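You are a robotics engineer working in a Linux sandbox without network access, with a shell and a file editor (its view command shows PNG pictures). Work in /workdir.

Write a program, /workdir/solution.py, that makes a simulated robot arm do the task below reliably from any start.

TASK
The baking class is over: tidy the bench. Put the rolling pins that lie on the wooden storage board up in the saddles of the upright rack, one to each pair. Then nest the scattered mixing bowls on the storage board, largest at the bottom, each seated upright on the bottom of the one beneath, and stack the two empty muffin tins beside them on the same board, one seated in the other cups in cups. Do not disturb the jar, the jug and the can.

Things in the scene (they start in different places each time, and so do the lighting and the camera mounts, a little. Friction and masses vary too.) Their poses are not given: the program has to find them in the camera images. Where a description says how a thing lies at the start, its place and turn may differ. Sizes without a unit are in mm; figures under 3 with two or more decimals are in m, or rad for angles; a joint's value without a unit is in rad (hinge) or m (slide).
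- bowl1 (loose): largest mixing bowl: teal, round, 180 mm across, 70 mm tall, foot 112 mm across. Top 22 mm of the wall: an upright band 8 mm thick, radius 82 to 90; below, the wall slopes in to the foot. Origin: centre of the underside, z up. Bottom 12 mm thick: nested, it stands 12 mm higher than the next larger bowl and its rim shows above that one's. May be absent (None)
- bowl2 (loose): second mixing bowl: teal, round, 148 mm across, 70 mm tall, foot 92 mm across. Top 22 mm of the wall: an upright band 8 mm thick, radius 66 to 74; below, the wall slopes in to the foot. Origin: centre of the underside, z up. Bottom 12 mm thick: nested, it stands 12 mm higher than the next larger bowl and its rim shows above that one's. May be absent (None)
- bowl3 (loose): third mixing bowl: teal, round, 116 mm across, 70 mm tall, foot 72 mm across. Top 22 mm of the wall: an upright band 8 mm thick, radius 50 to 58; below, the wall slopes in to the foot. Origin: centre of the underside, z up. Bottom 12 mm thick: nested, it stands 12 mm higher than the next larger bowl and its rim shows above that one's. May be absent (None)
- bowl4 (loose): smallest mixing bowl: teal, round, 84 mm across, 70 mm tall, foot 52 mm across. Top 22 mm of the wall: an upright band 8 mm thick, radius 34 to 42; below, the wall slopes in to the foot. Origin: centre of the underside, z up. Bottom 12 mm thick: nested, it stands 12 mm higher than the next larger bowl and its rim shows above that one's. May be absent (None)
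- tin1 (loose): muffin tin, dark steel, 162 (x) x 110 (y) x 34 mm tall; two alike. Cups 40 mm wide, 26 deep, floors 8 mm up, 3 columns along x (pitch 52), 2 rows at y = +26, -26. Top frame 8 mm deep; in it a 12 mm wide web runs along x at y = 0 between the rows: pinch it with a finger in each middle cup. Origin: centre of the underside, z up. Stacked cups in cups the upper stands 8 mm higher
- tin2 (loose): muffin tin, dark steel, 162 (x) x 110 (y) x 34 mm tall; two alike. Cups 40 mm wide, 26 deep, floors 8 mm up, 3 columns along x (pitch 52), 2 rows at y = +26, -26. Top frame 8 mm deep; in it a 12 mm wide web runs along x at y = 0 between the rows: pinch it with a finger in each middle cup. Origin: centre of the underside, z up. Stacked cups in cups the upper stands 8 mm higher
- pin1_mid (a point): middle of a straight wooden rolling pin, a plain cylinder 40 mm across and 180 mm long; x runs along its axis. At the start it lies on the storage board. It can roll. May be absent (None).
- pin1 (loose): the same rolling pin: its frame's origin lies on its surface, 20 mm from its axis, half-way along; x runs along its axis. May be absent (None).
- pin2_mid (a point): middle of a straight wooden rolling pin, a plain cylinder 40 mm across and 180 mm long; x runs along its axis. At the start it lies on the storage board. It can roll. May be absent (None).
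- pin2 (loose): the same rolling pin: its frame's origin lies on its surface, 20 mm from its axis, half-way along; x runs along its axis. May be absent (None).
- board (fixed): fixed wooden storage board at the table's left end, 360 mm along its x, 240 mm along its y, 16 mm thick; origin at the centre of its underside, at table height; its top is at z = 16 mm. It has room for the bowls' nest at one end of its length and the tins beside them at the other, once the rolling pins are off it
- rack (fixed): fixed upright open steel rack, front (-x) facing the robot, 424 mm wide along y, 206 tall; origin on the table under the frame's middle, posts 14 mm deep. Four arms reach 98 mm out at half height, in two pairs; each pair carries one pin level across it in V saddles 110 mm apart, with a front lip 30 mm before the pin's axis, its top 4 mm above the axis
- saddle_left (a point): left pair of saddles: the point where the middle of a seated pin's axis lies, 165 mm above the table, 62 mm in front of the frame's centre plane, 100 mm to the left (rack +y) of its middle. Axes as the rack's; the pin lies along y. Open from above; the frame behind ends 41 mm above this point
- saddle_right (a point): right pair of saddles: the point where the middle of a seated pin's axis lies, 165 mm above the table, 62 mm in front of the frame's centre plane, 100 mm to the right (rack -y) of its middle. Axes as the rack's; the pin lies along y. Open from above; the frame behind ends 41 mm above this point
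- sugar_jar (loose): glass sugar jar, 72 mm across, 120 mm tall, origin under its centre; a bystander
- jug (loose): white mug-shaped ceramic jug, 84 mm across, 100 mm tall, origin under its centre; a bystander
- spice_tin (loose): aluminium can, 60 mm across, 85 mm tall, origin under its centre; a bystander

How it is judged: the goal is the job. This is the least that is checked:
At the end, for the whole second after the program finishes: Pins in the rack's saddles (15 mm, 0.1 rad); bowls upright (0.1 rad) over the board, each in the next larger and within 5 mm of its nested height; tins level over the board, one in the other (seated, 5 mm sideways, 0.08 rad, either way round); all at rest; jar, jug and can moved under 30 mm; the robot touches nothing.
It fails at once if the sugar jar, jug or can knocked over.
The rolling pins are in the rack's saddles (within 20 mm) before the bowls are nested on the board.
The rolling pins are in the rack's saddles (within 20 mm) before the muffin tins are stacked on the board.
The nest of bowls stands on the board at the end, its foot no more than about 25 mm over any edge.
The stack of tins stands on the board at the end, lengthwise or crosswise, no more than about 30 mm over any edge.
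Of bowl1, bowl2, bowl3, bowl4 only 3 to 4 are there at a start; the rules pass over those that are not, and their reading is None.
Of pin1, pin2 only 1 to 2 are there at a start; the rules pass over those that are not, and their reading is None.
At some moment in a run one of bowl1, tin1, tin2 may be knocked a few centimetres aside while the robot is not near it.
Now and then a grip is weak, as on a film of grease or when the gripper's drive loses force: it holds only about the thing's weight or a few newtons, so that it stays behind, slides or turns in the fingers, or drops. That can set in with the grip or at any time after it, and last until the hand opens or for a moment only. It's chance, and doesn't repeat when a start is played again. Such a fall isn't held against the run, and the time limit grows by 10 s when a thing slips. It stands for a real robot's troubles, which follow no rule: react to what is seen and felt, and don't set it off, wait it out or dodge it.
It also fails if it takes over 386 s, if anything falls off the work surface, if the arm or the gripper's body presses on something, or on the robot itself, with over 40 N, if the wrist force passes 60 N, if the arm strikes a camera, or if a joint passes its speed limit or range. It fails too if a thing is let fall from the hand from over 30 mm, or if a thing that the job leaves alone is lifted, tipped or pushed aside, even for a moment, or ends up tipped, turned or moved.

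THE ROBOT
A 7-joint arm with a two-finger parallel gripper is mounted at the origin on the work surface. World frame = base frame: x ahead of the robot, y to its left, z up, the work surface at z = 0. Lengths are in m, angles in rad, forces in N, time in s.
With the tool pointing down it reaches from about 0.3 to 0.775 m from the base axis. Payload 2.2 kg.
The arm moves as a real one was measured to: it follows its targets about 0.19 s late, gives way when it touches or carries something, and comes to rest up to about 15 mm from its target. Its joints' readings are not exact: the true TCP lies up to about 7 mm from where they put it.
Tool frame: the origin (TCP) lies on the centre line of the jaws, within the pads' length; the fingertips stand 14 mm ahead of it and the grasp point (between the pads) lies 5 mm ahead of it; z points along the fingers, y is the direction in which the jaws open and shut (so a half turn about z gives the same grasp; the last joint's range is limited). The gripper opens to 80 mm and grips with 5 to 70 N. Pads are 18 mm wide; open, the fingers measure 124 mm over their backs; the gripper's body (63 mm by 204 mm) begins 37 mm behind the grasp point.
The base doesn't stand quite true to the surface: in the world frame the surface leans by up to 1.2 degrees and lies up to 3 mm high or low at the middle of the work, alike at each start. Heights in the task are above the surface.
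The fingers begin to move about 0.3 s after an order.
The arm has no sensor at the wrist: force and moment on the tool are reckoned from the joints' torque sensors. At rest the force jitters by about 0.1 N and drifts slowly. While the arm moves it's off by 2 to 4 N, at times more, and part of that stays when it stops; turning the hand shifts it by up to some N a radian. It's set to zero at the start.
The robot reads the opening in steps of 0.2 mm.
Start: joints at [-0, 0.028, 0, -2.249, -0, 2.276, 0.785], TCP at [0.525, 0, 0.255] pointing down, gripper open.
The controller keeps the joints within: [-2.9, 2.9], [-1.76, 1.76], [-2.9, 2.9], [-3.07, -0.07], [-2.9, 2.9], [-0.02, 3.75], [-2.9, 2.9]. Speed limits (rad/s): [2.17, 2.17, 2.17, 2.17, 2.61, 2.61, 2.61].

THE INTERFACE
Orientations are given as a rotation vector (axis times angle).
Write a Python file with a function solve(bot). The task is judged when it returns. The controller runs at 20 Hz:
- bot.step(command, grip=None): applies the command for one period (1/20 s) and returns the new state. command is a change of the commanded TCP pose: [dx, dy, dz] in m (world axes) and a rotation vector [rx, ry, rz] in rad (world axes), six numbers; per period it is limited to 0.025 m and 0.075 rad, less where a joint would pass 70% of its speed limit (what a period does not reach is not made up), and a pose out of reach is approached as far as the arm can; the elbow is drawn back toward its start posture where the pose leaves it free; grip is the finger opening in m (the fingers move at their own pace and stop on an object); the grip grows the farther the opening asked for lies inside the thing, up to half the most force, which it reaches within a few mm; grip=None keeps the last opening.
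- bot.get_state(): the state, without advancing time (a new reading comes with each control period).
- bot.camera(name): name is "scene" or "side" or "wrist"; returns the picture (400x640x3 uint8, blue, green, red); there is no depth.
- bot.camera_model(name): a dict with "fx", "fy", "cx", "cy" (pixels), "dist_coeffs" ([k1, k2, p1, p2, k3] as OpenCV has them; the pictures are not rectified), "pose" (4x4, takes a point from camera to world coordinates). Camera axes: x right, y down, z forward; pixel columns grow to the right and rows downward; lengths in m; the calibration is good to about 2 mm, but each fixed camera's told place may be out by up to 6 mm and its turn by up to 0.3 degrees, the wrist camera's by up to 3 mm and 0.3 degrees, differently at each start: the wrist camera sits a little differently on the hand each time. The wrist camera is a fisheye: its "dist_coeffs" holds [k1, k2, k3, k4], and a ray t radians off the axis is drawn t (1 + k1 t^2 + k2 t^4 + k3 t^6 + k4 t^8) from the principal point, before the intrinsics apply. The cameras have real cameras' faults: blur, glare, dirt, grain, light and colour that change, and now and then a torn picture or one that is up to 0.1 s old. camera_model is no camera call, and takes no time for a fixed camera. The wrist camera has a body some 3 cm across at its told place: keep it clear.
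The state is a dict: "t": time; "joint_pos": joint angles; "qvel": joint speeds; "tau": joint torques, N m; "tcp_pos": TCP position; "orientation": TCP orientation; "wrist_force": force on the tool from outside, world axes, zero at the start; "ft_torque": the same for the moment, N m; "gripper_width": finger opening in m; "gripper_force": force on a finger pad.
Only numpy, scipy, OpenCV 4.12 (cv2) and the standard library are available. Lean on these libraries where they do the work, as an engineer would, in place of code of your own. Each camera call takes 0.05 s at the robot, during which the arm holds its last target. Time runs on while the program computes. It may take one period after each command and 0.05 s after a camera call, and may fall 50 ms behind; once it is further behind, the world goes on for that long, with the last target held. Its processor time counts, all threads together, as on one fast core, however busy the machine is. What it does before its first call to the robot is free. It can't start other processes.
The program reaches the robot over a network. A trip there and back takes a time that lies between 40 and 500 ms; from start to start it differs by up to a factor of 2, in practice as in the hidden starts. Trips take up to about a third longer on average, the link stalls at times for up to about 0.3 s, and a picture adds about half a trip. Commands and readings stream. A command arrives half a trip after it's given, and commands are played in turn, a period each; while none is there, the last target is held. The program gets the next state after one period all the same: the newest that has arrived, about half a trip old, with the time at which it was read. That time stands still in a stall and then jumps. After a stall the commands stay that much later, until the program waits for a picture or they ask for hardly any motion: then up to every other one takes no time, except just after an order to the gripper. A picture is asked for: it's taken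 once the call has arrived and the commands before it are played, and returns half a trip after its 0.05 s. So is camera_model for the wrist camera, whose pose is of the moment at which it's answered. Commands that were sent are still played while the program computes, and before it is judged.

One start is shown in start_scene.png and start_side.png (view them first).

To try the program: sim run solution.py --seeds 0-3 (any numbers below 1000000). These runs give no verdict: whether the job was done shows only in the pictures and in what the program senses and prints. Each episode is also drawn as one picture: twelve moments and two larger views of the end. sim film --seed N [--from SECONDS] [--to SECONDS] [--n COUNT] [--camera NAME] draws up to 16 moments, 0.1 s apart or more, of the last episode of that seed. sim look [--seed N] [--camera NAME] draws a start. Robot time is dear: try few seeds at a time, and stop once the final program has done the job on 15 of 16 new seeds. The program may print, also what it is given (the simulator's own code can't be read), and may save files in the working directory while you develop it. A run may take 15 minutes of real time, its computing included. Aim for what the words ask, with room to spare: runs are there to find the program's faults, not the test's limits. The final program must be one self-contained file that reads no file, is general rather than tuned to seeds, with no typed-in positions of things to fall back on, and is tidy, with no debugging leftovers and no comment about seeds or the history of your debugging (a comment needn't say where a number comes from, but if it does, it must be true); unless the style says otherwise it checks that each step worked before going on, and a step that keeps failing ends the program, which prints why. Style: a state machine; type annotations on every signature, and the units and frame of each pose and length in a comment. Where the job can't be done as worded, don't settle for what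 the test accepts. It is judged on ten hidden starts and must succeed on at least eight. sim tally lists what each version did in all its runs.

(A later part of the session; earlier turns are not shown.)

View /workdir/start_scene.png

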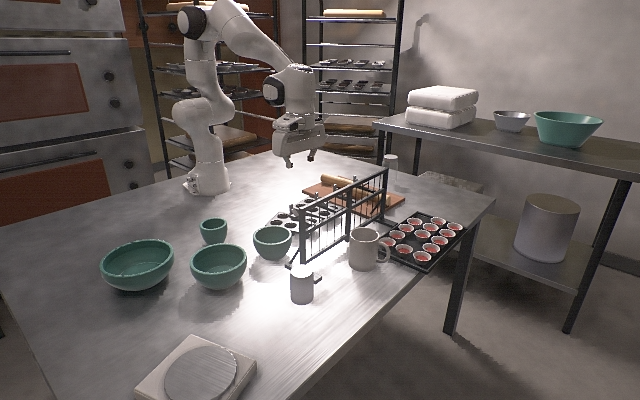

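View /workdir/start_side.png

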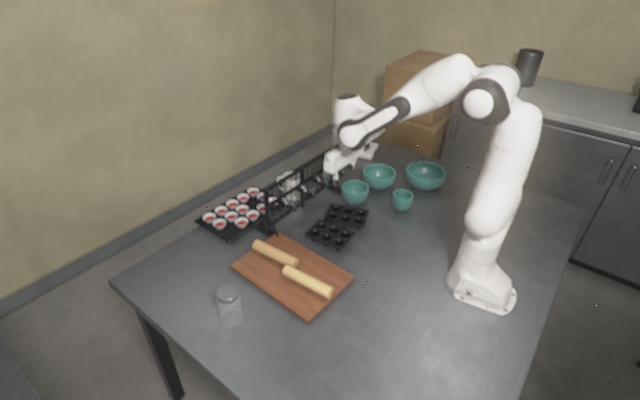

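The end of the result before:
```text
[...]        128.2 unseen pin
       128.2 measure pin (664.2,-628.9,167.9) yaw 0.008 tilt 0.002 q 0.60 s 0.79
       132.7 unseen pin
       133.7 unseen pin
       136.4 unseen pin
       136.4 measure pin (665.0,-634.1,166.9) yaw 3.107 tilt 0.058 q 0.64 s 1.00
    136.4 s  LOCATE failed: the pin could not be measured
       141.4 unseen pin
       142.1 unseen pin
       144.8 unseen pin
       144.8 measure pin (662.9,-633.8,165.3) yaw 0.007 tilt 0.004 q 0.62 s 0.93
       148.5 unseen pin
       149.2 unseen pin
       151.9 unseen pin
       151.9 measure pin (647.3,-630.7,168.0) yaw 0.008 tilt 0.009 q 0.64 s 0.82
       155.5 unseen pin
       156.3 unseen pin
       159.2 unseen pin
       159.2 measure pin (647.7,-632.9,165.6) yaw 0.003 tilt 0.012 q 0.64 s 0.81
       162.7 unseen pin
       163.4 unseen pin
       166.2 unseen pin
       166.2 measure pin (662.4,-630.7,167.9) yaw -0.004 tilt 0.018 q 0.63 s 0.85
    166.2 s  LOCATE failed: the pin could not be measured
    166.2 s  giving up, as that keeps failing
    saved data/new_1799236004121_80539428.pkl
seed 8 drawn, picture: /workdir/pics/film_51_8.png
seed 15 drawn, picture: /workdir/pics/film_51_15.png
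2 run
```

```bash
cd /workdir && ls && wc -l src/* && cat src/p7_task.py
```

```bash
cd /workdir && cat src/p1_head.py src/p3_arm.py
```

```bash
cd /workdir && cat src/p2_vision.py src/p5_find.py
```

```bash
cd /workdir && cat src/p4_world.py src/p6_plan.py
```

```text
data
dev
m.png
m0.png
m1.png
pics
solution.py
src
start_scene.png
start_side.png
  134 src/p1_head.py
  309 src/p2_vision.py
  214 src/p3_arm.py
  289 src/p4_world.py
  182 src/p5_find.py
  187 src/p6_plan.py
  412 src/p7_task.py
 1727 total
# ---------------------------------------------------------------- the job

class State(Enum):
    SURVEY = auto()  # find everything
    CHOOSE = auto()  # take on the next thing
    LOCATE = auto()  # measure it from close by and choose a grip
    GRASP = auto()  # take hold of it and lift it
    CARRY = auto()  # bring it above its place
    PLACE = auto()  # set it down and let go
    VERIFY = auto()  # see that it is where it belongs
    INSPECT = auto()  # look over the work done so far
    RECOVER = auto()  # empty the hand and back off after a setback
    DONE = auto()
    FAILED = auto()


# Tool poses from which the wrist camera looks over the bench's thirds, in the order of the tour.
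OVERVIEWS = (("middle", hand_pose((0.47, 0.02, 0.40), 0.0, 0.15)),
             ("right", hand_pose((0.43, -0.33, 0.43), 0.0, 0.18)),
             ("right", hand_pose((0.50, -0.30, 0.42), 0.0, 0.45)),
             ("middle", hand_pose((0.52, 0.05, 0.42), 0.0, 0.45)),
             ("left", hand_pose((0.45, 0.29, 0.44), 0.0, 0.30)),
             ("left", hand_pose((0.45, 0.42, 0.43), 0.0, 0.42)))
MOST_SETBACKS = 4  # per thing; one more ends the program
CARRY_HEIGHT = 0.050  # m under a carried thing: a short fall, yet above any tin
CARRY_MARGIN = 0.018  # m between a carried thing and what it passes
CREEP = 0.003  # m that the hand goes on with each correction as it lines up
FIRM = 24.0  # N on a pad below which a grip is not fit for lifting
LAST_LOOK = 372.0  # s after which there is no time left to look over the finished work once more
KNOCK = 0.045  # m by which a thing may have been pushed since it was last seen


class Tidier:
    """The state machine. Each state's method does its step, checks it and names the next state."""

    scene: Scene
    thing: Thing  # the one being dealt with
    grip: Grip
    target: Pose  # own frame to bench: where the thing is to lie
    view: View  # the wrist camera's latest

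    def __init__(self, bot: Any) -> None:
        self.bot, self.arm = bot, Arm(bot)
        models = {name: bot.camera_model(name) for name in ("wrist", "scene", "side")}
        self.lenses = {name: Lens(model) for name, model in models.items()}
        self.fixed_poses = {name: BASE @ models[name]["pose"] for name in ("scene", "side")}
        state = bot.get_state()
        # The wrist camera's pose in the tool frame.
        self.mount = np.linalg.inv(make_pose(state["tcp_pos"], state["orientation"])) @ models["wrist"]["pose"]
        self.held: Pose | None = None  # the thing's pose in the tool frame, while it is in the hand
        self.aside = False  # whether the thing is only being moved to where it can be gripped anew
        self.doubted: set[Kind] = {Kind.PIN}  # the work that wants a look before more is built on it
        self.setbacks: Counter[Thing | None] = Counter()
        self.subject: Thing | None = None  # what a setback is counted against

    def run(self) -> None:
        """Steps through the states until the job is done or a step has failed too often."""
        steps = {State.SURVEY: self.survey, State.CHOOSE: self.choose, State.LOCATE: self.locate,
                 State.GRASP: self.grasp, State.CARRY: self.carry, State.PLACE: self.place,
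                 State.VERIFY: self.verify, State.INSPECT: self.inspect, State.RECOVER: self.recover}
        state = State.SURVEY
        while state in steps:
            try:
                state = steps[state]()
            except Setback as setback:
                self.arm.watch = None
                self.setbacks[self.subject] += 1
                self.say(f"{state.name} failed: {setback}")
                if self.setbacks[self.subject] > MOST_SETBACKS:
                    state = State.FAILED
                elif state is not State.SURVEY:
                    state = State.RECOVER
        self.say("the bench is tidy" if state is State.DONE else "giving up, as that keeps failing")

    def say(self, message: str) -> None:
        """Prints a line of the log."""
        print(f"{self.arm.time:5.1f} s  {message}")

    # ---- seeing

    def picture(self) -> Array:
        """A wrist picture, taken once the arm has come to rest."""
        self.arm.settle(0.012)
        picture = self.bot.camera("wrist")
        self.arm.read(self.bot.get_state())
        return picture

    def wrist_view(self, picture: Array, tool: Pose) -> View:
        """The view of a wrist picture taken at a tool pose, less what the fingers hide."""
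        view = View(picture, self.lenses["wrist"], tool @ self.mount)
        return view.without(transform(tool, finger) for finger in finger_points(self.arm.width, 0.002))

    def look(self) -> View:
        """What the wrist camera sees now."""
        self.view = self.wrist_view(self.picture(), self.arm.pose)
        return self.view

    def examine(self, thing: Thing, yaw: float) -> bool:
        """Goes to measure a thing from close by, the hand at a yaw (rad); tells whether it was there."""
        self.travel(viewpoint(thing, yaw, self.scene))
        lift = thing.pose[2, 3] - thing.rest
        for lifts in ([lift], [lift + 0.02, self.scene.support(thing.pose)]):
            pose = measure(thing, self.look(), self.scene, within(thing.pose, 0.09), lifts)
            if pose is not None:
                thing.pose = facing(pose, yaw)
                return True
        return False

    def hunt(self, thing: Thing) -> None:
        """Looks over the bench, nearest part first, for a thing that is not where it was."""
        for _, tool in sorted(OVERVIEWS, key=lambda entry: spacing(entry[1], thing.pose)):
            self.travel(tool)
            view = self.look()
            where = in_sight([view], 0.03) & self.scene.before_rack(CELLS)
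            pose = measure(thing, view, self.scene, where, (0.005, 0.030))
            if pose is None and thing.kind is Kind.PIN:  # it may lie across the rack's arms
                pose = measure(thing, view, self.scene, where, (SADDLES[0][2] - PIN_RADIUS,))
            if pose is not None:
                thing.pose = pose
                return
        raise Setback(f"the {thing.name} is nowhere to be seen lying so that it can be gripped")

    def follow_nest(self, view: View, nest: Sequence[Thing]) -> bool:
        """Measures the lowest of some nested bowls; tells whether they have moved, and notes where to."""
        if not nest or nest[0].kind is not Kind.BOWL:
            return False
        fits = candidates(nest[0], [view], self.scene, within(nest[0].pose, 0.08), [BOARD_HEIGHT], LYING, 2)
        dbg(self, "nest", nest[0], fits[0] if fits else None, view)
        moved = spacing(fits[0].pose, nest[0].pose) if fits else 0.0
        if moved > 0.004:
            self.say(f"the nest has moved by {1000 * moved:.0f} mm")
            for bowl in nest:
                bowl.pose = flat_pose((*fits[0].pose[:2, 3], bowl.pose[2, 3]))
        return moved > 0.004

    def check_hold(self) -> None:
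        """Measures how the thing sits in the hand, and checks that it has neither slid nor tipped."""
        thing, view = self.thing, self.look()
        pivot = transform(np.linalg.inv(self.held), (0, 0, GRASP_POINT))  # m, own frame
        fit = measure_held(thing, view, self.arm.pose @ self.held, pivot)
        held = np.linalg.inv(self.arm.pose) @ fit.pose
        change = difference(held @ make_pose(pivot), self.held @ make_pose(pivot))
        dbg(self, "hold", thing, fit, view, change)
        slid, tipped = np.linalg.norm(change[:3]), np.linalg.norm(change[3:5])
        if fit.quality > 0.42:
            self.held = held
            if (slid > 0.008 or tipped > 0.15) and not self.aside:
                raise Setback(f"the {thing.name} slid {1000 * slid:.0f} mm and tipped {tipped:.2f} rad in the hand")
        elif fit.quality < 0.3 and not self.aside and self.setbacks[thing] < 2:  # after that, blame the picture
            raise Setback(f"the {thing.name} is not seen to sit in the hand as it was gripped")

    # ---- moving

    def travel(self, goal: Pose) -> None:
        """Moves the empty hand to a tool pose, over whatever is in the way."""
        start = self.arm.goal
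        if size_of(difference(goal, start)) > 0.002:
            floor = min(start[2, 3], goal[2, 3])
            stops = route(start, goal, hand_points(self.arm.opening), self.scene.blocks(), floor, 0.025)
            self.arm.move(*stops, goal, speed=0.28)

    def watch_grip(self, width: float, wary: bool) -> None:
        """Raises a Setback if the thing, gripped at width (m), slips, or already if the grip weakens when wary."""
        arm, name = self.arm, self.thing.name
        if arm.width < 0.6 * self.grip.thickness or (abs(arm.width - width) > 0.003 and not self.aside):
            raise Setback(f"the {name} slipped in the fingers")
        if wary and max(arm.squeezes) < FIRM:
            raise Setback(f"the grip on the {name} is weak, at {arm.squeeze:.0f} N")

    def let_go(self) -> None:
        """Opens the fingers and draws them back out of the thing."""
        arm, grip = self.arm, self.grip
        arm.watch, self.held = None, None
        arm.set_fingers(grip.thickness + 0.015 if grip.sure and self.thing.kind is not Kind.TIN else grip.opening)
        self.back_off(grip.depth + 0.022)

    def back_off(self, rise: float) -> None:
        """Draws the empty hand back along its fingers until they have risen by rise (m) and are under open sky."""
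        arm = self.arm
        arm.move(self.in_the_open(backed(arm.goal, rise)), speed=0.08, rounding=0.3)
        arm.opening = FULL_OPEN

    def in_the_open(self, tool: Pose) -> Pose:
        """The tool pose, drawn back along its z as far as it takes to have nothing above the hand."""
        points, blocks = hand_points(self.arm.opening), self.scene.blocks()
        for _ in range(15):
            if clearance(transform(tool, points), blocks) > 0.003:
                break
            tool = tool @ make_pose((0, 0, -0.01))
        return tool

    # ---- the states

    def survey(self) -> State:
        """Looks over the bench, finds the camera's true place on the hand by the fingers, then the things."""
        shots, fixed = [], []
        for part, tool in OVERVIEWS:
            self.arm.move(shifted(tool, np.array([-0.01, 0.01, 0.01]) * self.setbacks[None]))
            shots.append((part, self.picture(), self.arm.pose))
            if part == "right" and not fixed:
                fixed = [View(self.bot.camera(name), self.lenses[name], pose)
                         for name, pose in self.fixed_poses.items()]
        fit = refine([View(picture, self.lenses["wrist"], self.mount) for _, picture, _ in shots],
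                     finger_shape, np.eye(4), (0.003, 0.003, 1e-5, 0.002), 16.0)
        dbg(self, "fingers", None, fit, None)
        if fit.quality > 0.35:
            self.mount = np.linalg.inv(fit.pose) @ self.mount
        views = {name: [self.wrist_view(picture, tool) for part, picture, tool in shots if part == name]
                 for name in ("right", "middle", "left")}
        self.scene = read_scene(**views, fixed=fixed)
        pins, bowls, tins = (len(self.scene.all_of(kind)) for kind in Kind)
        found = f"pins: {pins}, bowls: {bowls}, tins: {tins}"
        if pins < 1 or bowls < 3 or tins < 2:
            raise Setback(f"too few things were found ({found})")
        self.say(f"found {found}")
        return State.CHOOSE

    def choose(self) -> State:
        """Takes on the next thing (pins, bowls from the largest, tins, the handier first), or what lies on it."""
        self.subject = None
        for kind in Kind:
            things = self.scene.all_of(kind)
            waiting = [thing for thing in things if not thing.done]
            if kind in self.doubted and len(waiting) < len(things) and (kind is not Kind.PIN or not waiting):
                return State.INSPECT
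            if kind is not Kind.BOWL and len(waiting) > 1:
                waiting.sort(key=lambda thing: best_grip(thing, self.scene)[1])
            if waiting:
                pile = [thing for thing in waiting if thing is waiting[0] or waiting[0] in beneath(thing, self.scene)]
                self.thing = self.subject = max(pile, key=lambda thing: thing.pose[2, 3])
                return State.LOCATE
        self.doubted = set(Kind)
        return State.INSPECT if self.arm.time < LAST_LOOK else State.DONE

    def locate(self) -> State:
        """Measures the thing with the hand turned as it will grip, until it lies where it was expected."""
        thing = self.thing
        for _ in range(4):
            before, (grip, _) = thing.pose, best_grip(thing, self.scene)
            if not self.examine(thing, yaw_of(grip.tool) if grip else 0.0):
                self.hunt(thing)
            elif spacing(thing.pose, before) < 0.025:
                grip, _ = best_grip(thing, self.scene, self.arm.goal)
                if grip is None:
                    raise Setback(f"there is no room to grip the {thing.name}")
                dbg(self, "grip", thing, None, None, np.r_[to_coordinates(grip.tool), _ / 1000])
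                self.grip, self.target = grip, thing.pose
                self.aside = not grip.sure or bool(beneath(thing, self.scene))
                return State.GRASP
        raise Setback(f"the {thing.name} could not be measured")

    def grasp(self) -> State:
        """Goes down into the grip, closes, lifts a little and checks the hold."""
        arm, thing, grip = self.arm, self.thing, self.grip
        arm.opening = grip.opening
        hover = backed(grip.tool, grip.depth + 0.018)
        self.travel(self.in_the_open(hover))
        if size_of(difference(hover, arm.goal)) > 0.002:
            arm.move(hover, speed=0.06, rounding=0.3)
        arm.settle(0.003 if thing.kind is Kind.PIN else 0.002, CREEP * hover[:3, 2])
        if arm.advance(grip.tool, 0.03) and difference(grip.tool, arm.pose)[:3] @ hover[:3, 2] > 0.004:
            raise Setback(f"the hand met something on its way to the {thing.name}")
        arm.settle(0.003 if thing.kind is Kind.PIN else 0.002)
        arm.set_fingers(0.0)
        dbg(self, "closed", thing, None, None, np.r_[arm.width, arm.squeeze / 1000, difference(arm.pose, grip.tool), arm.force / 1000])
        if not grip.thickness - 0.004 < arm.width < (grip.thickness + 0.005 if grip.sure else grip.opening - 0.004):
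            raise Setback(f"the fingers closed to {1000 * arm.width:.0f} mm on the {thing.name}")
        if thing.kind is not Kind.BOWL:
            thing.pose = facing(thing.pose, yaw_of(grip.tool))
        # Closing squares the thing to the jaws and draws it in between them.
        self.held = np.linalg.inv(grip.tool) @ thing.pose
        self.held[[0, 2], 3] += (np.linalg.inv(arm.pose) @ grip.tool)[[0, 2], 3]
        arm.watch = partial(self.watch_grip, arm.width, True)
        arm.move(arm.goal @ make_pose((0, 0, CARRY_MARGIN / arm.goal[2, 2])), speed=0.06, rounding=0.3)
        self.check_hold()
        return State.CARRY

    def carry(self) -> State:
        """Brings the thing above its place, as low over the bench as what lies between allows."""
        arm, thing, scene = self.arm, self.thing, self.scene
        below = [] if self.aside or thing.kind is Kind.PIN else scene.placed(thing.kind)
        # Only a bowl swings down in a weak grip, and the camera sees too little of it to tell how far.
        arm.watch = partial(self.watch_grip, arm.width, thing.kind is Kind.BOWL and not self.aside)
        load = transform(self.held, thing.body)  # m, tool frame
        for stop in way_out(arm.goal, hand_points(arm.width), load, scene.blocks(thing), yaw_of(scene.rack) + np.pi):
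            arm.move(stop, speed=0.06, rounding=0.3)
        self.target = best_place(thing, self.held, arm.goal, self.grip, scene, self.aside)
        release = self.target @ np.linalg.inv(self.held)
        dbg(self, "place", thing, None, None, np.r_[to_coordinates(release), self.aside / 1000])
        floor = arm.goal[2, 3] - transform(arm.goal, load)[:, 2].min() + CARRY_HEIGHT  # m, of the TCP
        blocks = scene.blocks(thing) + [replace(other.block, rounding=other.radius + KNOCK) for other in below]
        stops = route(arm.goal, shifted(release, (0, 0, CARRY_MARGIN)),
                      np.vstack([hand_points(arm.width), load]), blocks, floor, CARRY_MARGIN)
        if stops[0][2, 3] > arm.goal[2, 3] + 0.02:
            arm.move(stops[0], speed=0.15, rounding=0.3)
        arm.move(*stops, speed=0.2)
        self.check_hold()
        return State.CARRY if self.follow_nest(self.view.without([transform(arm.pose, load)]), below) else State.PLACE

    def place(self) -> State:
        """Lines the thing up, lowers it until it stands, lets go and backs off."""
        arm, thing = self.arm, self.thing
        arm.watch = partial(self.watch_grip, arm.width, False)
        release = self.target @ np.linalg.inv(self.held)
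        stacking = thing.kind is Kind.TIN and bool(self.scene.placed(Kind.TIN)) and not self.aside
        # m above its place at which the thing has to be lined up
        above = TIN_HEIGHT - TIN_STEP + 0.002 if stacking else 0.014 if thing.kind is Kind.PIN else 0.008
        arm.move(shifted(release, (0, 0, above + 4 * CREEP)), speed=0.1, rounding=0.4)
        arm.settle(0.0012 if stacking else 0.002, np.array([0, 0, -CREEP]))
        dbg(self, "lined", thing, None, None, difference(arm.pose, release))
        # The fingertips meet the lower tin's web a little before the upper tin is seated.
        lowest = shifted(release, (0, 0, (self.grip.depth - TIN_STEP) * stacking))
        for _ in range(3):  # a thing that hangs a little askew touches early and comes straight when pressed
            touched = arm.advance(shifted(lowest, (0, 0, -0.004)), 0.02)
            dbg(self, "down", thing, None, None, np.r_[touched / 1000, difference(arm.pose, release), arm.force / 1000, arm.width])
            if not touched or arm.pose[2, 3] < lowest[2, 3] + 0.003:
                break
        if arm.pose[2, 3] > lowest[2, 3] + 0.012 and not self.aside:
            raise Setback(f"the {thing.name} stuck above its place")
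        # Fingers that still press on what is beneath would drag it along as they open.
        arm.move(shifted(arm.goal, (0, 0, max(0.0, lowest[2, 3] - arm.goal[2, 3]))), rounding=0.2)
        thing.pose = flat_pose((*(arm.pose @ self.held)[:2, 3], self.target[2, 3]), yaw_of(self.target))
        self.let_go()
        return State.CHOOSE if self.aside else State.VERIFY

    def verify(self) -> State:
        """Looks at the thing in its place."""
        thing = self.thing
        if not self.examine(thing, yaw_of(self.arm.goal)):
            raise Setback(f"the {thing.name} is not seen in its place")
        self.follow_nest(self.view, self.scene.placed(thing.kind))
        if fault := fault_of(thing, self.scene):
            raise Setback(f"the {thing.name} {fault}")
        thing.done = True
        self.say(f"the {thing.name} is in place")
        return State.CHOOSE

    def inspect(self) -> State:
        """Measures the doubted work again; whatever is not as it should be is to be done anew."""
        scene = self.scene
        finished = all(thing.done for thing in scene.things) and self.doubted == set(Kind)
        for kind in (Kind.TIN, Kind.BOWL, Kind.PIN):
            things = scene.placed(kind)
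            if kind in self.doubted and things:
                (self.inspect_pins if kind is Kind.PIN else self.inspect_pile)(things)
            self.doubted.discard(kind)
        return State.DONE if finished and all(thing.done for thing in scene.things) else State.CHOOSE

    def inspect_pins(self, pins: Sequence[Thing]) -> None:
        """Sees that the pins are still in the rack and, until it is built on, that the board is bare."""
        scene = self.scene
        self.travel(hand_pose(transform(scene.rack, (-0.21, 0.17, 0.42)), 0.0, 0.35))
        view = self.look()
        for pin in pins:
            if measure(pin, view, scene, within(pin.pose, 0.02), [pin.pose[2, 3] - pin.rest]) is None:
                self.undo(pin, "" if self.examine(pin, yaw_of(pin.pose)) and not fault_of(pin, scene)
                          else "is no longer in its saddles")
        if len(scene.all_of(Kind.PIN)) < len(SADDLES) and not scene.placed(Kind.BOWL):
            scene.things += find_pins([view.without(scene.overhangs())], scene)[:1]

    def inspect_pile(self, pile: Sequence[Thing]) -> None:
        """Measures the nest or the stack again, following it if it has been pushed as a whole."""
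        top, before = pile[-1], pile[-1].pose
        if not self.examine(top, yaw_of(before) if top.kind is Kind.TIN else yaw_of(self.arm.goal)):
            self.undo(top, "is not seen in its place")
            return
        if top.kind is Kind.BOWL:
            self.follow_nest(self.view, pile[:-1])
        elif abs(top.pose[2, 3] - before[2, 3]) < 0.004:
            pile[0].pose = flat_pose((*top.pose[:2, 3], pile[0].pose[2, 3]), yaw_of(top.pose))
        overhang = overhang_of(pile[0], self.scene, 0.018)
        for thing in pile:
            self.undo(thing, overhang or (fault_of(top, self.scene) if thing is top else ""))

    def undo(self, thing: Thing, fault: str) -> None:
        """Puts a thing back on the list of things to do, if it has a fault."""
        if fault:
            thing.done = False
            self.say(f"the {thing.name} {fault}")

    def recover(self) -> State:
        """Sets down what the hand still holds, or else opens the hand and backs off."""
        arm = self.arm
        arm.wait(0.5)
        if self.held is None:
            if arm.opening == 0.0:
                self.let_go()
            else:
                self.back_off(0.04)
            return State.CHOOSE
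        thing, here = self.thing, arm.pose @ self.held
        if arm.width > 0.6 * self.grip.thickness:
            just_lifted = np.linalg.norm((arm.goal - self.grip.tool)[:3, 3]) < 2 * CARRY_MARGIN
            if not just_lifted and not self.aside:
                self.aside = True
                self.doubted.add(thing.kind)
                return State.CARRY
            arm.advance(self.grip.tool if just_lifted else shifted(arm.goal, (0, 0, thing.rest - here[2, 3])), 0.03)
        elif not self.aside and spacing(here, self.target) < 0.015 < spacing(thing.pose, self.target):
            thing.pose = self.target  # it may well have dropped into its place
            self.let_go()
            return State.VERIFY
        thing.pose = flat_pose((*here[:2, 3], self.scene.support(here) + thing.rest), yaw_of(here))
        if self.scene.board_block.distance(here[:3, 3]) < 0.1:
            self.doubted |= {Kind.BOWL, Kind.TIN}
        self.let_go()
        return State.CHOOSE


def solve(bot: Any) -> None:
    """Does the job."""
    Tidier(bot).run()
```

```text
"""Tidy the baking bench: pins into the rack, then bowls nested and tins stacked on the board.

Units: m, rad, N, s, unless a comment says pixels.
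Frames: "bench" is the robot's base frame set true to the work surface, which is its z = 0; "tool"
has its origin at the TCP, z along the fingers and y along the jaws; a thing's "own" frame is the
one the task describes (for a pin, the middle of its axis). A Pose is a 4x4 matrix that takes points
from a thing's own frame, or the tool frame, to the bench frame, unless a comment says otherwise.
"""
from __future__ import annotations

import copy
import itertools
from collections import Counter, deque
from dataclasses import dataclass, field, replace
from enum import Enum, auto
from functools import partial, reduce
from typing import Any, Callable, Iterable, Sequence

import cv2
import numpy as np
from scipy import ndimage, signal
from scipy.spatial.transform import Rotation

Array = np.ndarray
Pose = np.ndarray

cv2.setNumThreads(1)

# Sizes of the things (m, own frames).
BOWL_RADII = (0.090, 0.074, 0.058, 0.042)
BOWL_HEIGHT, BOWL_WALL, BOWL_BAND, BOWL_FLOOR = 0.070, 0.008, 0.022, 0.012
TIN_HALF, TIN_HEIGHT, TIN_STEP = (0.081, 0.055), 0.034, 0.008
CUP_RADIUS, CUP_PITCH = 0.020, 0.052
CUPS = [(i * CUP_PITCH, j * CUP_PITCH / 2) for i in (-1, 0, 1) for j in (-1, 1)]
PIN_RADIUS, PIN_HALF = 0.020, 0.090
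BOARD_HALF, BOARD_HEIGHT = (0.180, 0.120), 0.016
BYSTANDERS = {"jar": (0.036, 0.120), "jug": (0.042, 0.100), "can": (0.030, 0.085)}  # radius, height
SADDLES = [(-0.062, 0.100, 0.165), (-0.062, -0.100, 0.165)]  # rack frame
ARM_YS = (-0.155, -0.045, 0.045, 0.155)  # rack frame
# The rack's bars as boxes (least corner, greatest corner), rack frame. Sizes that the task does
# not give were measured in wrist pictures.
RACK_BARS = np.array(
    [[(-0.007, y - 0.007, 0.008), (0.007, y + 0.007, 0.206)] for y in (-0.205, 0.0, 0.205)]
    + [[(-0.006, -0.205, z - 0.006), (0.006, 0.205, z + 0.006)] for z in (0.030, 0.126, 0.200)]
    + [[(-0.098, y - 0.006, 0.120), (0.0, y + 0.006, 0.132)] for y in ARM_YS]
    + [[(-0.095, y - 0.006, 0.132), (-0.089, y + 0.006, 0.169)] for y in ARM_YS]
    + [[(-0.060, y - 0.012, 0.0), (0.060, y + 0.012, 0.008)] for y in (-0.205, 0.205)])

# The gripper (m, tool frame).
FINGERTIP, GRASP_POINT, FULL_OPEN = 0.014, 0.005, 0.080

# The part of the work surface that is searched, as a grid of cells (m, bench x and y).
BENCH_MIN, BENCH_MAX, CELL = np.array([0.10, -0.70]), np.array([0.90, 0.74]), 0.0025
CELLS = np.dstack(np.meshgrid(*(np.arange(a, b, CELL) for a, b in zip(BENCH_MIN, BENCH_MAX)), indexing="ij"))


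# ---------------------------------------------------------------- geometry

def make_pose(position: Sequence[float], rotvec: Sequence[float] = (0.0, 0.0, 0.0)) -> Pose:
    """Pose from a position (m) and a rotation vector (rad), both in the parent frame."""
    pose = np.eye(4)
    pose[:3, :3] = cv2.Rodrigues(np.array(rotvec, float))[0]
    pose[:3, 3] = position
    return pose


def flat_pose(position: Sequence[float], yaw: float = 0.0) -> Pose:
    """Level pose at a position (m), turned by yaw (rad) about the parent's z."""
    return make_pose(position, (0.0, 0.0, yaw))


def hand_pose(position: Sequence[float], yaw: float, pitch: float = 0.0) -> Pose:
    """Tool pointing down at a position (m), its x at yaw; pitch swings the fingers toward x."""
    return (flat_pose(position, yaw) @ make_pose((0, 0, 0), (0, -pitch, 0))
            @ make_pose((0, 0, 0), (np.pi, 0, 0)))


def shifted(pose: Pose, offset: Sequence[float]) -> Pose:
    """The pose moved by an offset (m, bench)."""
    return make_pose(offset) @ pose


def turned(pose: Pose, rotvec: Sequence[float]) -> Pose:
    """The pose turned about its own origin by a rotation vector (rad, bench)."""
    return make_pose(pose[:3, 3], rotvec) @ shifted(pose, -pose[:3, 3])


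def transform(pose: Pose, points: Array) -> Array:
    """Points (m) taken from the pose's own frame to its parent frame."""
    return np.asarray(points) @ pose[:3, :3].T + pose[:3, 3]


def difference(goal: Pose, start: Pose) -> Array:
    """Shift (m) and rotation vector (rad), bench axes, that take start to goal."""
    turn = Rotation.from_matrix(goal[:3, :3] @ start[:3, :3].T).as_rotvec()
    return np.r_[goal[:3, 3] - start[:3, 3], turn]


def displaced(pose: Pose, change: Array) -> Pose:
    """The pose after a change as difference() gives it."""
    return shifted(turned(pose, change[3:]), change[:3])


def yaw_of(pose: Pose) -> float:
    """Heading (rad) of the pose's x axis."""
    return float(np.arctan2(pose[1, 0], pose[0, 0]))


def tilt_of(pose: Pose) -> float:
    """Angle (rad) between the pose's z axis and its parent's."""
    return float(np.arccos(np.clip(pose[2, 2], -1, 1)))


def spacing(a: Pose, b: Pose) -> float:
    """Horizontal distance (m) between two poses."""
    return float(np.linalg.norm(a[:2, 3] - b[:2, 3]))


def wrap(angle: float, period: float = 2 * np.pi) -> float:
    """The equivalent angle (rad) nearest to zero."""
    return (angle + period / 2) % period - period / 2


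def unit(vectors: Array) -> Array:
    """Vectors scaled to length one."""
    return vectors / (np.linalg.norm(vectors, axis=-1, keepdims=True) + 1e-12)


def box_points(low: Sequence[float], high: Sequence[float], step: float = 1.0) -> Array:
    """Grid of points (m), at most step apart, that fills a box; by default its corners."""
    axes = [np.linspace(a, b, int(np.ceil(abs(b - a) / step)) + 1) for a, b in zip(low, high)]
    return np.array(list(itertools.product(*axes)))


# ---------------------------------------------------------------- the arm

class Setback(Exception):
    """A step did not work; the message says why."""


# The arm's modified Denavit-Hartenberg rows (a in m, d in m, alpha in rad) and flange-to-tool pose.
LINKS = ((0.0, 0.333, 0.0), (0.0, 0.0, -np.pi / 2), (0.0, 0.316, np.pi / 2), (0.0825, 0.0, np.pi / 2),
         (-0.0825, 0.384, -np.pi / 2), (0.0, 0.0, np.pi / 2), (0.088, 0.0, np.pi / 2))
FLANGE = flat_pose((0.0, 0.0, 0.2056), -np.pi / 4)
# Calibration, from a bundle adjustment of wrist pictures: what each joint's reading lacks (rad),
# and the pose of the base in the bench frame.
JOINT_OFFSETS = np.array([0.0003, 0.0030, 0.0058, -0.0036, 0.0071, -0.0039, 0.0197])
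BASE = make_pose((0.0, 0.0, -0.00355), (-0.0176, -0.0065, 0.0))
# How the arm gives way, fitted to slow test motions: stiffness at the joints (N m/rad) and at the
# tool (N/m, N m/rad), and as much of the joints' dry friction (N m) as can be pushed against
# without overshoot.
JOINT_STIFFNESS = np.diag([40.0, 30.0, 50.0, 25.0, 35.0, 25.0, 10.0])
TOOL_STIFFNESS = np.diag([400.0] * 3 + [15.0] * 3)
FRICTION = np.array([0.09, 0.6, 0.09, 0.62, 0.3, 0.52, 0.1])
REVERSAL = 0.002  # rad of a joint's motion over which its friction is taken to build up
PERIOD = 0.05  # s
LAG = 0.45  # s from a command to the reading that shows it under way
TOUCH = 3.5  # N of sudden upward force that mean contact
BUMP = 20.0  # N of change in force that mean a collision on the way
START_JOINTS = np.array([0.0, 0.028, 0.0, -2.249, 0.0, 2.276, 0.785])  # rad
# Least and greatest joint angles (rad) of a sound posture: within range, the elbow and forearm hardly twisted.
POSTURES = np.array([(-2.8, -1.7, -0.7, -3.0, -0.7, 0.1, -2.85), (2.8, 1.7, 0.7, -0.2, 0.7, 3.72, 2.85)])
WRIST_TRAVEL = 2.78  # rad that the last joint is used to either side of its middle


def kinematics(joints: Array) -> tuple[Pose, Array]:
    """Tool pose and Jacobian (m and rad per rad, bench axes) for joint angles (rad)."""
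    pose, frames = BASE, []
    for (a, d, alpha), angle in zip(LINKS, joints):
        pose = pose @ make_pose((a, 0, 0), (alpha, 0, 0)) @ flat_pose((0, 0, d), angle)
        frames.append(pose)
    tool = pose @ FLANGE
    axes, origins = np.array(frames)[:, :3, 2], np.array(frames)[:, :3, 3]
    return tool, np.c_[np.cross(axes, tool[:3, 3] - origins), axes].T


def lean_of(pose: Pose) -> Array:
    """Rotation vector (rad, bench) by which a tool pose leans from pointing straight down."""
    return unit(np.cross((0, 0, -1), pose[:3, 2])) * np.arccos(np.clip(-pose[2, 2], -1, 1))


def wrist_angle(pose: Pose) -> float:
    """About how far (rad) the last joint stands from its middle at a tool pose."""
    flange = transform(pose, (0, 0, -FLANGE[2, 3]))
    return wrap(np.arctan2(flange[1], flange[0]) + np.pi / 4 - yaw_of(turned(pose, -lean_of(pose))))


def to_coordinates(pose: Pose) -> Array:
    """Position (m, bench), lean (rad, bench x and y) and the yaw (rad) that the last joint allows."""
    lean = lean_of(pose)
    middle = np.arctan2(pose[1, 3], pose[0, 3]) + np.pi / 4
    yaw = middle + wrap(yaw_of(turned(pose, -lean)) - middle)
    return np.r_[pose[:3, 3], lean[:2], yaw]


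def from_coordinates(values: Array) -> Pose:
    """Tool pose for coordinates as to_coordinates() gives them."""
    return turned(hand_pose(values[:3], values[5]), (values[3], values[4], 0.0))


def attainable(pose: Pose) -> bool:
    """Whether the arm comes to a sound posture when the tool is first turned and then led to a pose."""
    joints = np.r_[np.arctan2(pose[1, 3], pose[0, 3]), START_JOINTS[1:6], wrist_angle(pose)]
    first, last = to_coordinates(kinematics(joints)[0]), to_coordinates(pose)
    for share in np.linspace(0.15, 1.2, 8).clip(0, 1):
        tool, jacobian = kinematics(joints)
        joints = joints + np.linalg.pinv(jacobian) @ difference(from_coordinates(first + share * (last - first)), tool)
    return bool(np.all((POSTURES[0] < joints) & (joints < POSTURES[1])))


def size_of(change: Array) -> Array:
    """Size (m) of changes of pose, with a turn counted as the way of a point 0.15 m from the TCP."""
    return np.linalg.norm(change * np.repeat([1.0, 0.15], 3), axis=-1)


class Arm:
    """Moves the tool, pushing against the joints' friction and trimming what error is left at rest."""

    def __init__(self, bot: Any) -> None:
        self.bot = bot
        self.trail: deque[tuple[float, Pose]] = deque(maxlen=4)  # the latest readings' times (s) and poses
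        self.squeezes: deque[float] = deque(maxlen=3)  # the latest forces (N) on a pad
        self.read(bot.get_state())
        self.goal = self.pose  # where the tool should be
        self.sent = displaced(self.pose, self.misreading)  # the controller's target, as it reckons poses
        self.trim = np.zeros(6)  # learnt offset of the target from the goal, as difference() gives it
        self.rubbing = np.zeros(7)  # per joint, the share of its friction (-1 to 1) to push against
        self.opening = FULL_OPEN  # m, as ordered
        self.watch: Callable[[], None] | None = None  # called every period; may raise Setback

    def read(self, state: dict[str, Any]) -> None:
        """Takes in a state of the robot."""
        self.time = float(state["t"])
        self.pose, self.jacobian = kinematics(state["joint_pos"] + JOINT_OFFSETS)
        self.misreading = -self.jacobian @ JOINT_OFFSETS  # the controller's pose less the true one
        self.joints = np.array(state["joint_pos"])  # rad
        self.force = np.array(state["wrist_force"])  # N, bench
        self.width = float(state["gripper_width"])  # m
        self.squeeze = float(state["gripper_force"])  # N
        if not self.trail or self.time > self.trail[-1][0]:
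            self.trail.append((self.time, self.pose))
            self.squeezes.append(self.squeeze)

    def lead(self, rubbing: Array) -> Array:
        """Offset of the target (as difference() gives it) that pushes against these shares of friction."""
        stiffness = JOINT_STIFFNESS + self.jacobian.T @ TOOL_STIFFNESS @ self.jacobian
        return self.jacobian @ np.linalg.solve(stiffness, FRICTION * rubbing)

    def step(self, goal: Pose | None = None, correction: Array | float = 0.0) -> None:
        """One period toward goal, with a correction (as difference() gives it) added to the trim."""
        goal = self.goal if goal is None else goal
        self.trim = self.trim + correction
        motion = np.linalg.pinv(self.jacobian) @ (difference(goal, self.goal) + correction)
        self.rubbing = np.clip(self.rubbing + motion / REVERSAL, -1, 1)
        target = displaced(goal, self.trim + self.lead(self.rubbing) + self.misreading)
        command = (difference(target, self.sent).reshape(2, 3) @ BASE[:3, :3]).ravel()  # base axes
        self.goal, self.sent = goal, target
        self.read(self.bot.step(command, self.opening))
        if self.watch:
            self.watch()

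    def wait(self, seconds: float) -> None:
        """Holds the target until the readings are that much later."""
        until = self.time + seconds
        while self.time < until:
            self.step()

    def rest(self) -> None:
        """Waits until the commands given have been carried out and the tool has all but stopped."""
        self.wait(LAG - 0.1)
        joints = self.joints
        self.wait(0.1)
        for _ in range(40):
            then, pose = self.trail[0]
            if size_of(difference(self.pose, pose)) <= 0.005 * (self.time - then):
                break
            self.step()
        # A joint rubs against the way that it was last seen to move; the target stays as it is.
        rubbing = np.where(np.abs(self.joints - joints) > REVERSAL, np.sign(self.joints - joints), self.rubbing)
        self.trim, self.rubbing = self.trim + self.lead(self.rubbing - rubbing), rubbing

    def settle(self, tolerance: float, creep: Array | float = 0.0) -> None:
        """Corrects the tool, four times at most, until it rests within tolerance (m) of its goal.

        Each correction also takes the goal on by creep (m, bench). That keeps the joints turning the
        way they will go on, where a reversal of their friction would throw the tool sideways.
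        """
        self.rest()
        free = self.force
        for _ in range(4):
            error = difference(self.goal, self.pose)
            dbg(None, "err", None, None, None, error) if VERBOSE else 0
            if size_of(error) < tolerance or np.linalg.norm(self.force - free) > 2 * TOUCH:
                return
            for _ in range(3):
                self.step(shifted(self.goal, creep * np.ones(3) / 3), 0.3 * error.clip(-0.04, 0.04))
            self.rest()

    def move(self, *stops: Pose, speed: float = 0.3, rounding: float = 0.5) -> None:
        """Follows straight lines through the stops at speed (m/s), corners rounded over rounding (s)."""
        corners = np.array([to_coordinates(pose) for pose in (self.goal, *stops)])
        legs = np.diff(corners, axis=0)
        times = np.r_[0, np.cumsum(np.max([np.linalg.norm(legs[:, :3], axis=1) / speed,
                                           np.linalg.norm(legs[:, 3:5], axis=1) / 0.6,
                                           np.abs(legs[:, 5]) / 1.0], axis=0) + 1e-6)]
        window = np.hanning(int(rounding / PERIOD) + 2)
        ticks = np.arange(-rounding / 2 + PERIOD, times[-1] + rounding / 2 + PERIOD, PERIOD)
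        path = np.array([np.interp(ticks, times, column) for column in corners.T]).T
        path = ndimage.convolve1d(path, window / window.sum(), axis=0, mode="nearest")
        free = self.force
        for count, values in enumerate(path):
            self.step(from_coordinates(values))
            if np.linalg.norm(self.force - free) > BUMP:
                for earlier in path[count::-1][:round(2 * LAG / PERIOD)]:
                    self.step(from_coordinates(earlier))
                raise Setback("the hand bumped into something")
        self.goal = stops[-1]

    def advance(self, goal: Pose, speed: float) -> bool:
        """Feels its way straight to a pose's position at speed (m/s); stops, and says so, if it meets something."""
        way = goal[:3, 3] - self.goal[:3, 3]
        direction, left = unit(way), np.linalg.norm(way)
        resistance = deque([-self.force @ direction] * 20, 20)
        sent_at = self.time
        while self.time < sent_at + LAG:
            stride = min(left, speed * PERIOD)
            left, sent_at = left - stride, self.time if stride > 0 else sent_at
            self.step(shifted(self.goal, stride * direction))
            resistance.append(-self.force @ direction)
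            pressed = min(resistance[-1], resistance[-2]) - np.median(list(resistance)[:10])
            behind = (self.goal - self.pose)[:3, 3] @ direction
            if pressed > TOUCH or behind > 0.012 + speed:
                self.goal = shifted(self.goal, -behind * direction)
                return True
        return False

    def set_fingers(self, opening: float) -> None:
        """Orders an opening (m) and waits until the fingers have reached it or have closed on something."""
        self.opening, before, until = opening, self.width, self.time + 2.5
        widths = deque([np.inf] * 4, 4)
        while self.time < until:
            self.wait(PERIOD / 2)
            widths.append(self.width)
            closed = self.width < before - 0.002 and self.squeeze > 1.0
            if max(widths) - min(widths) < 0.0005 and (closed or abs(self.width - opening) < 0.002):
                return
```

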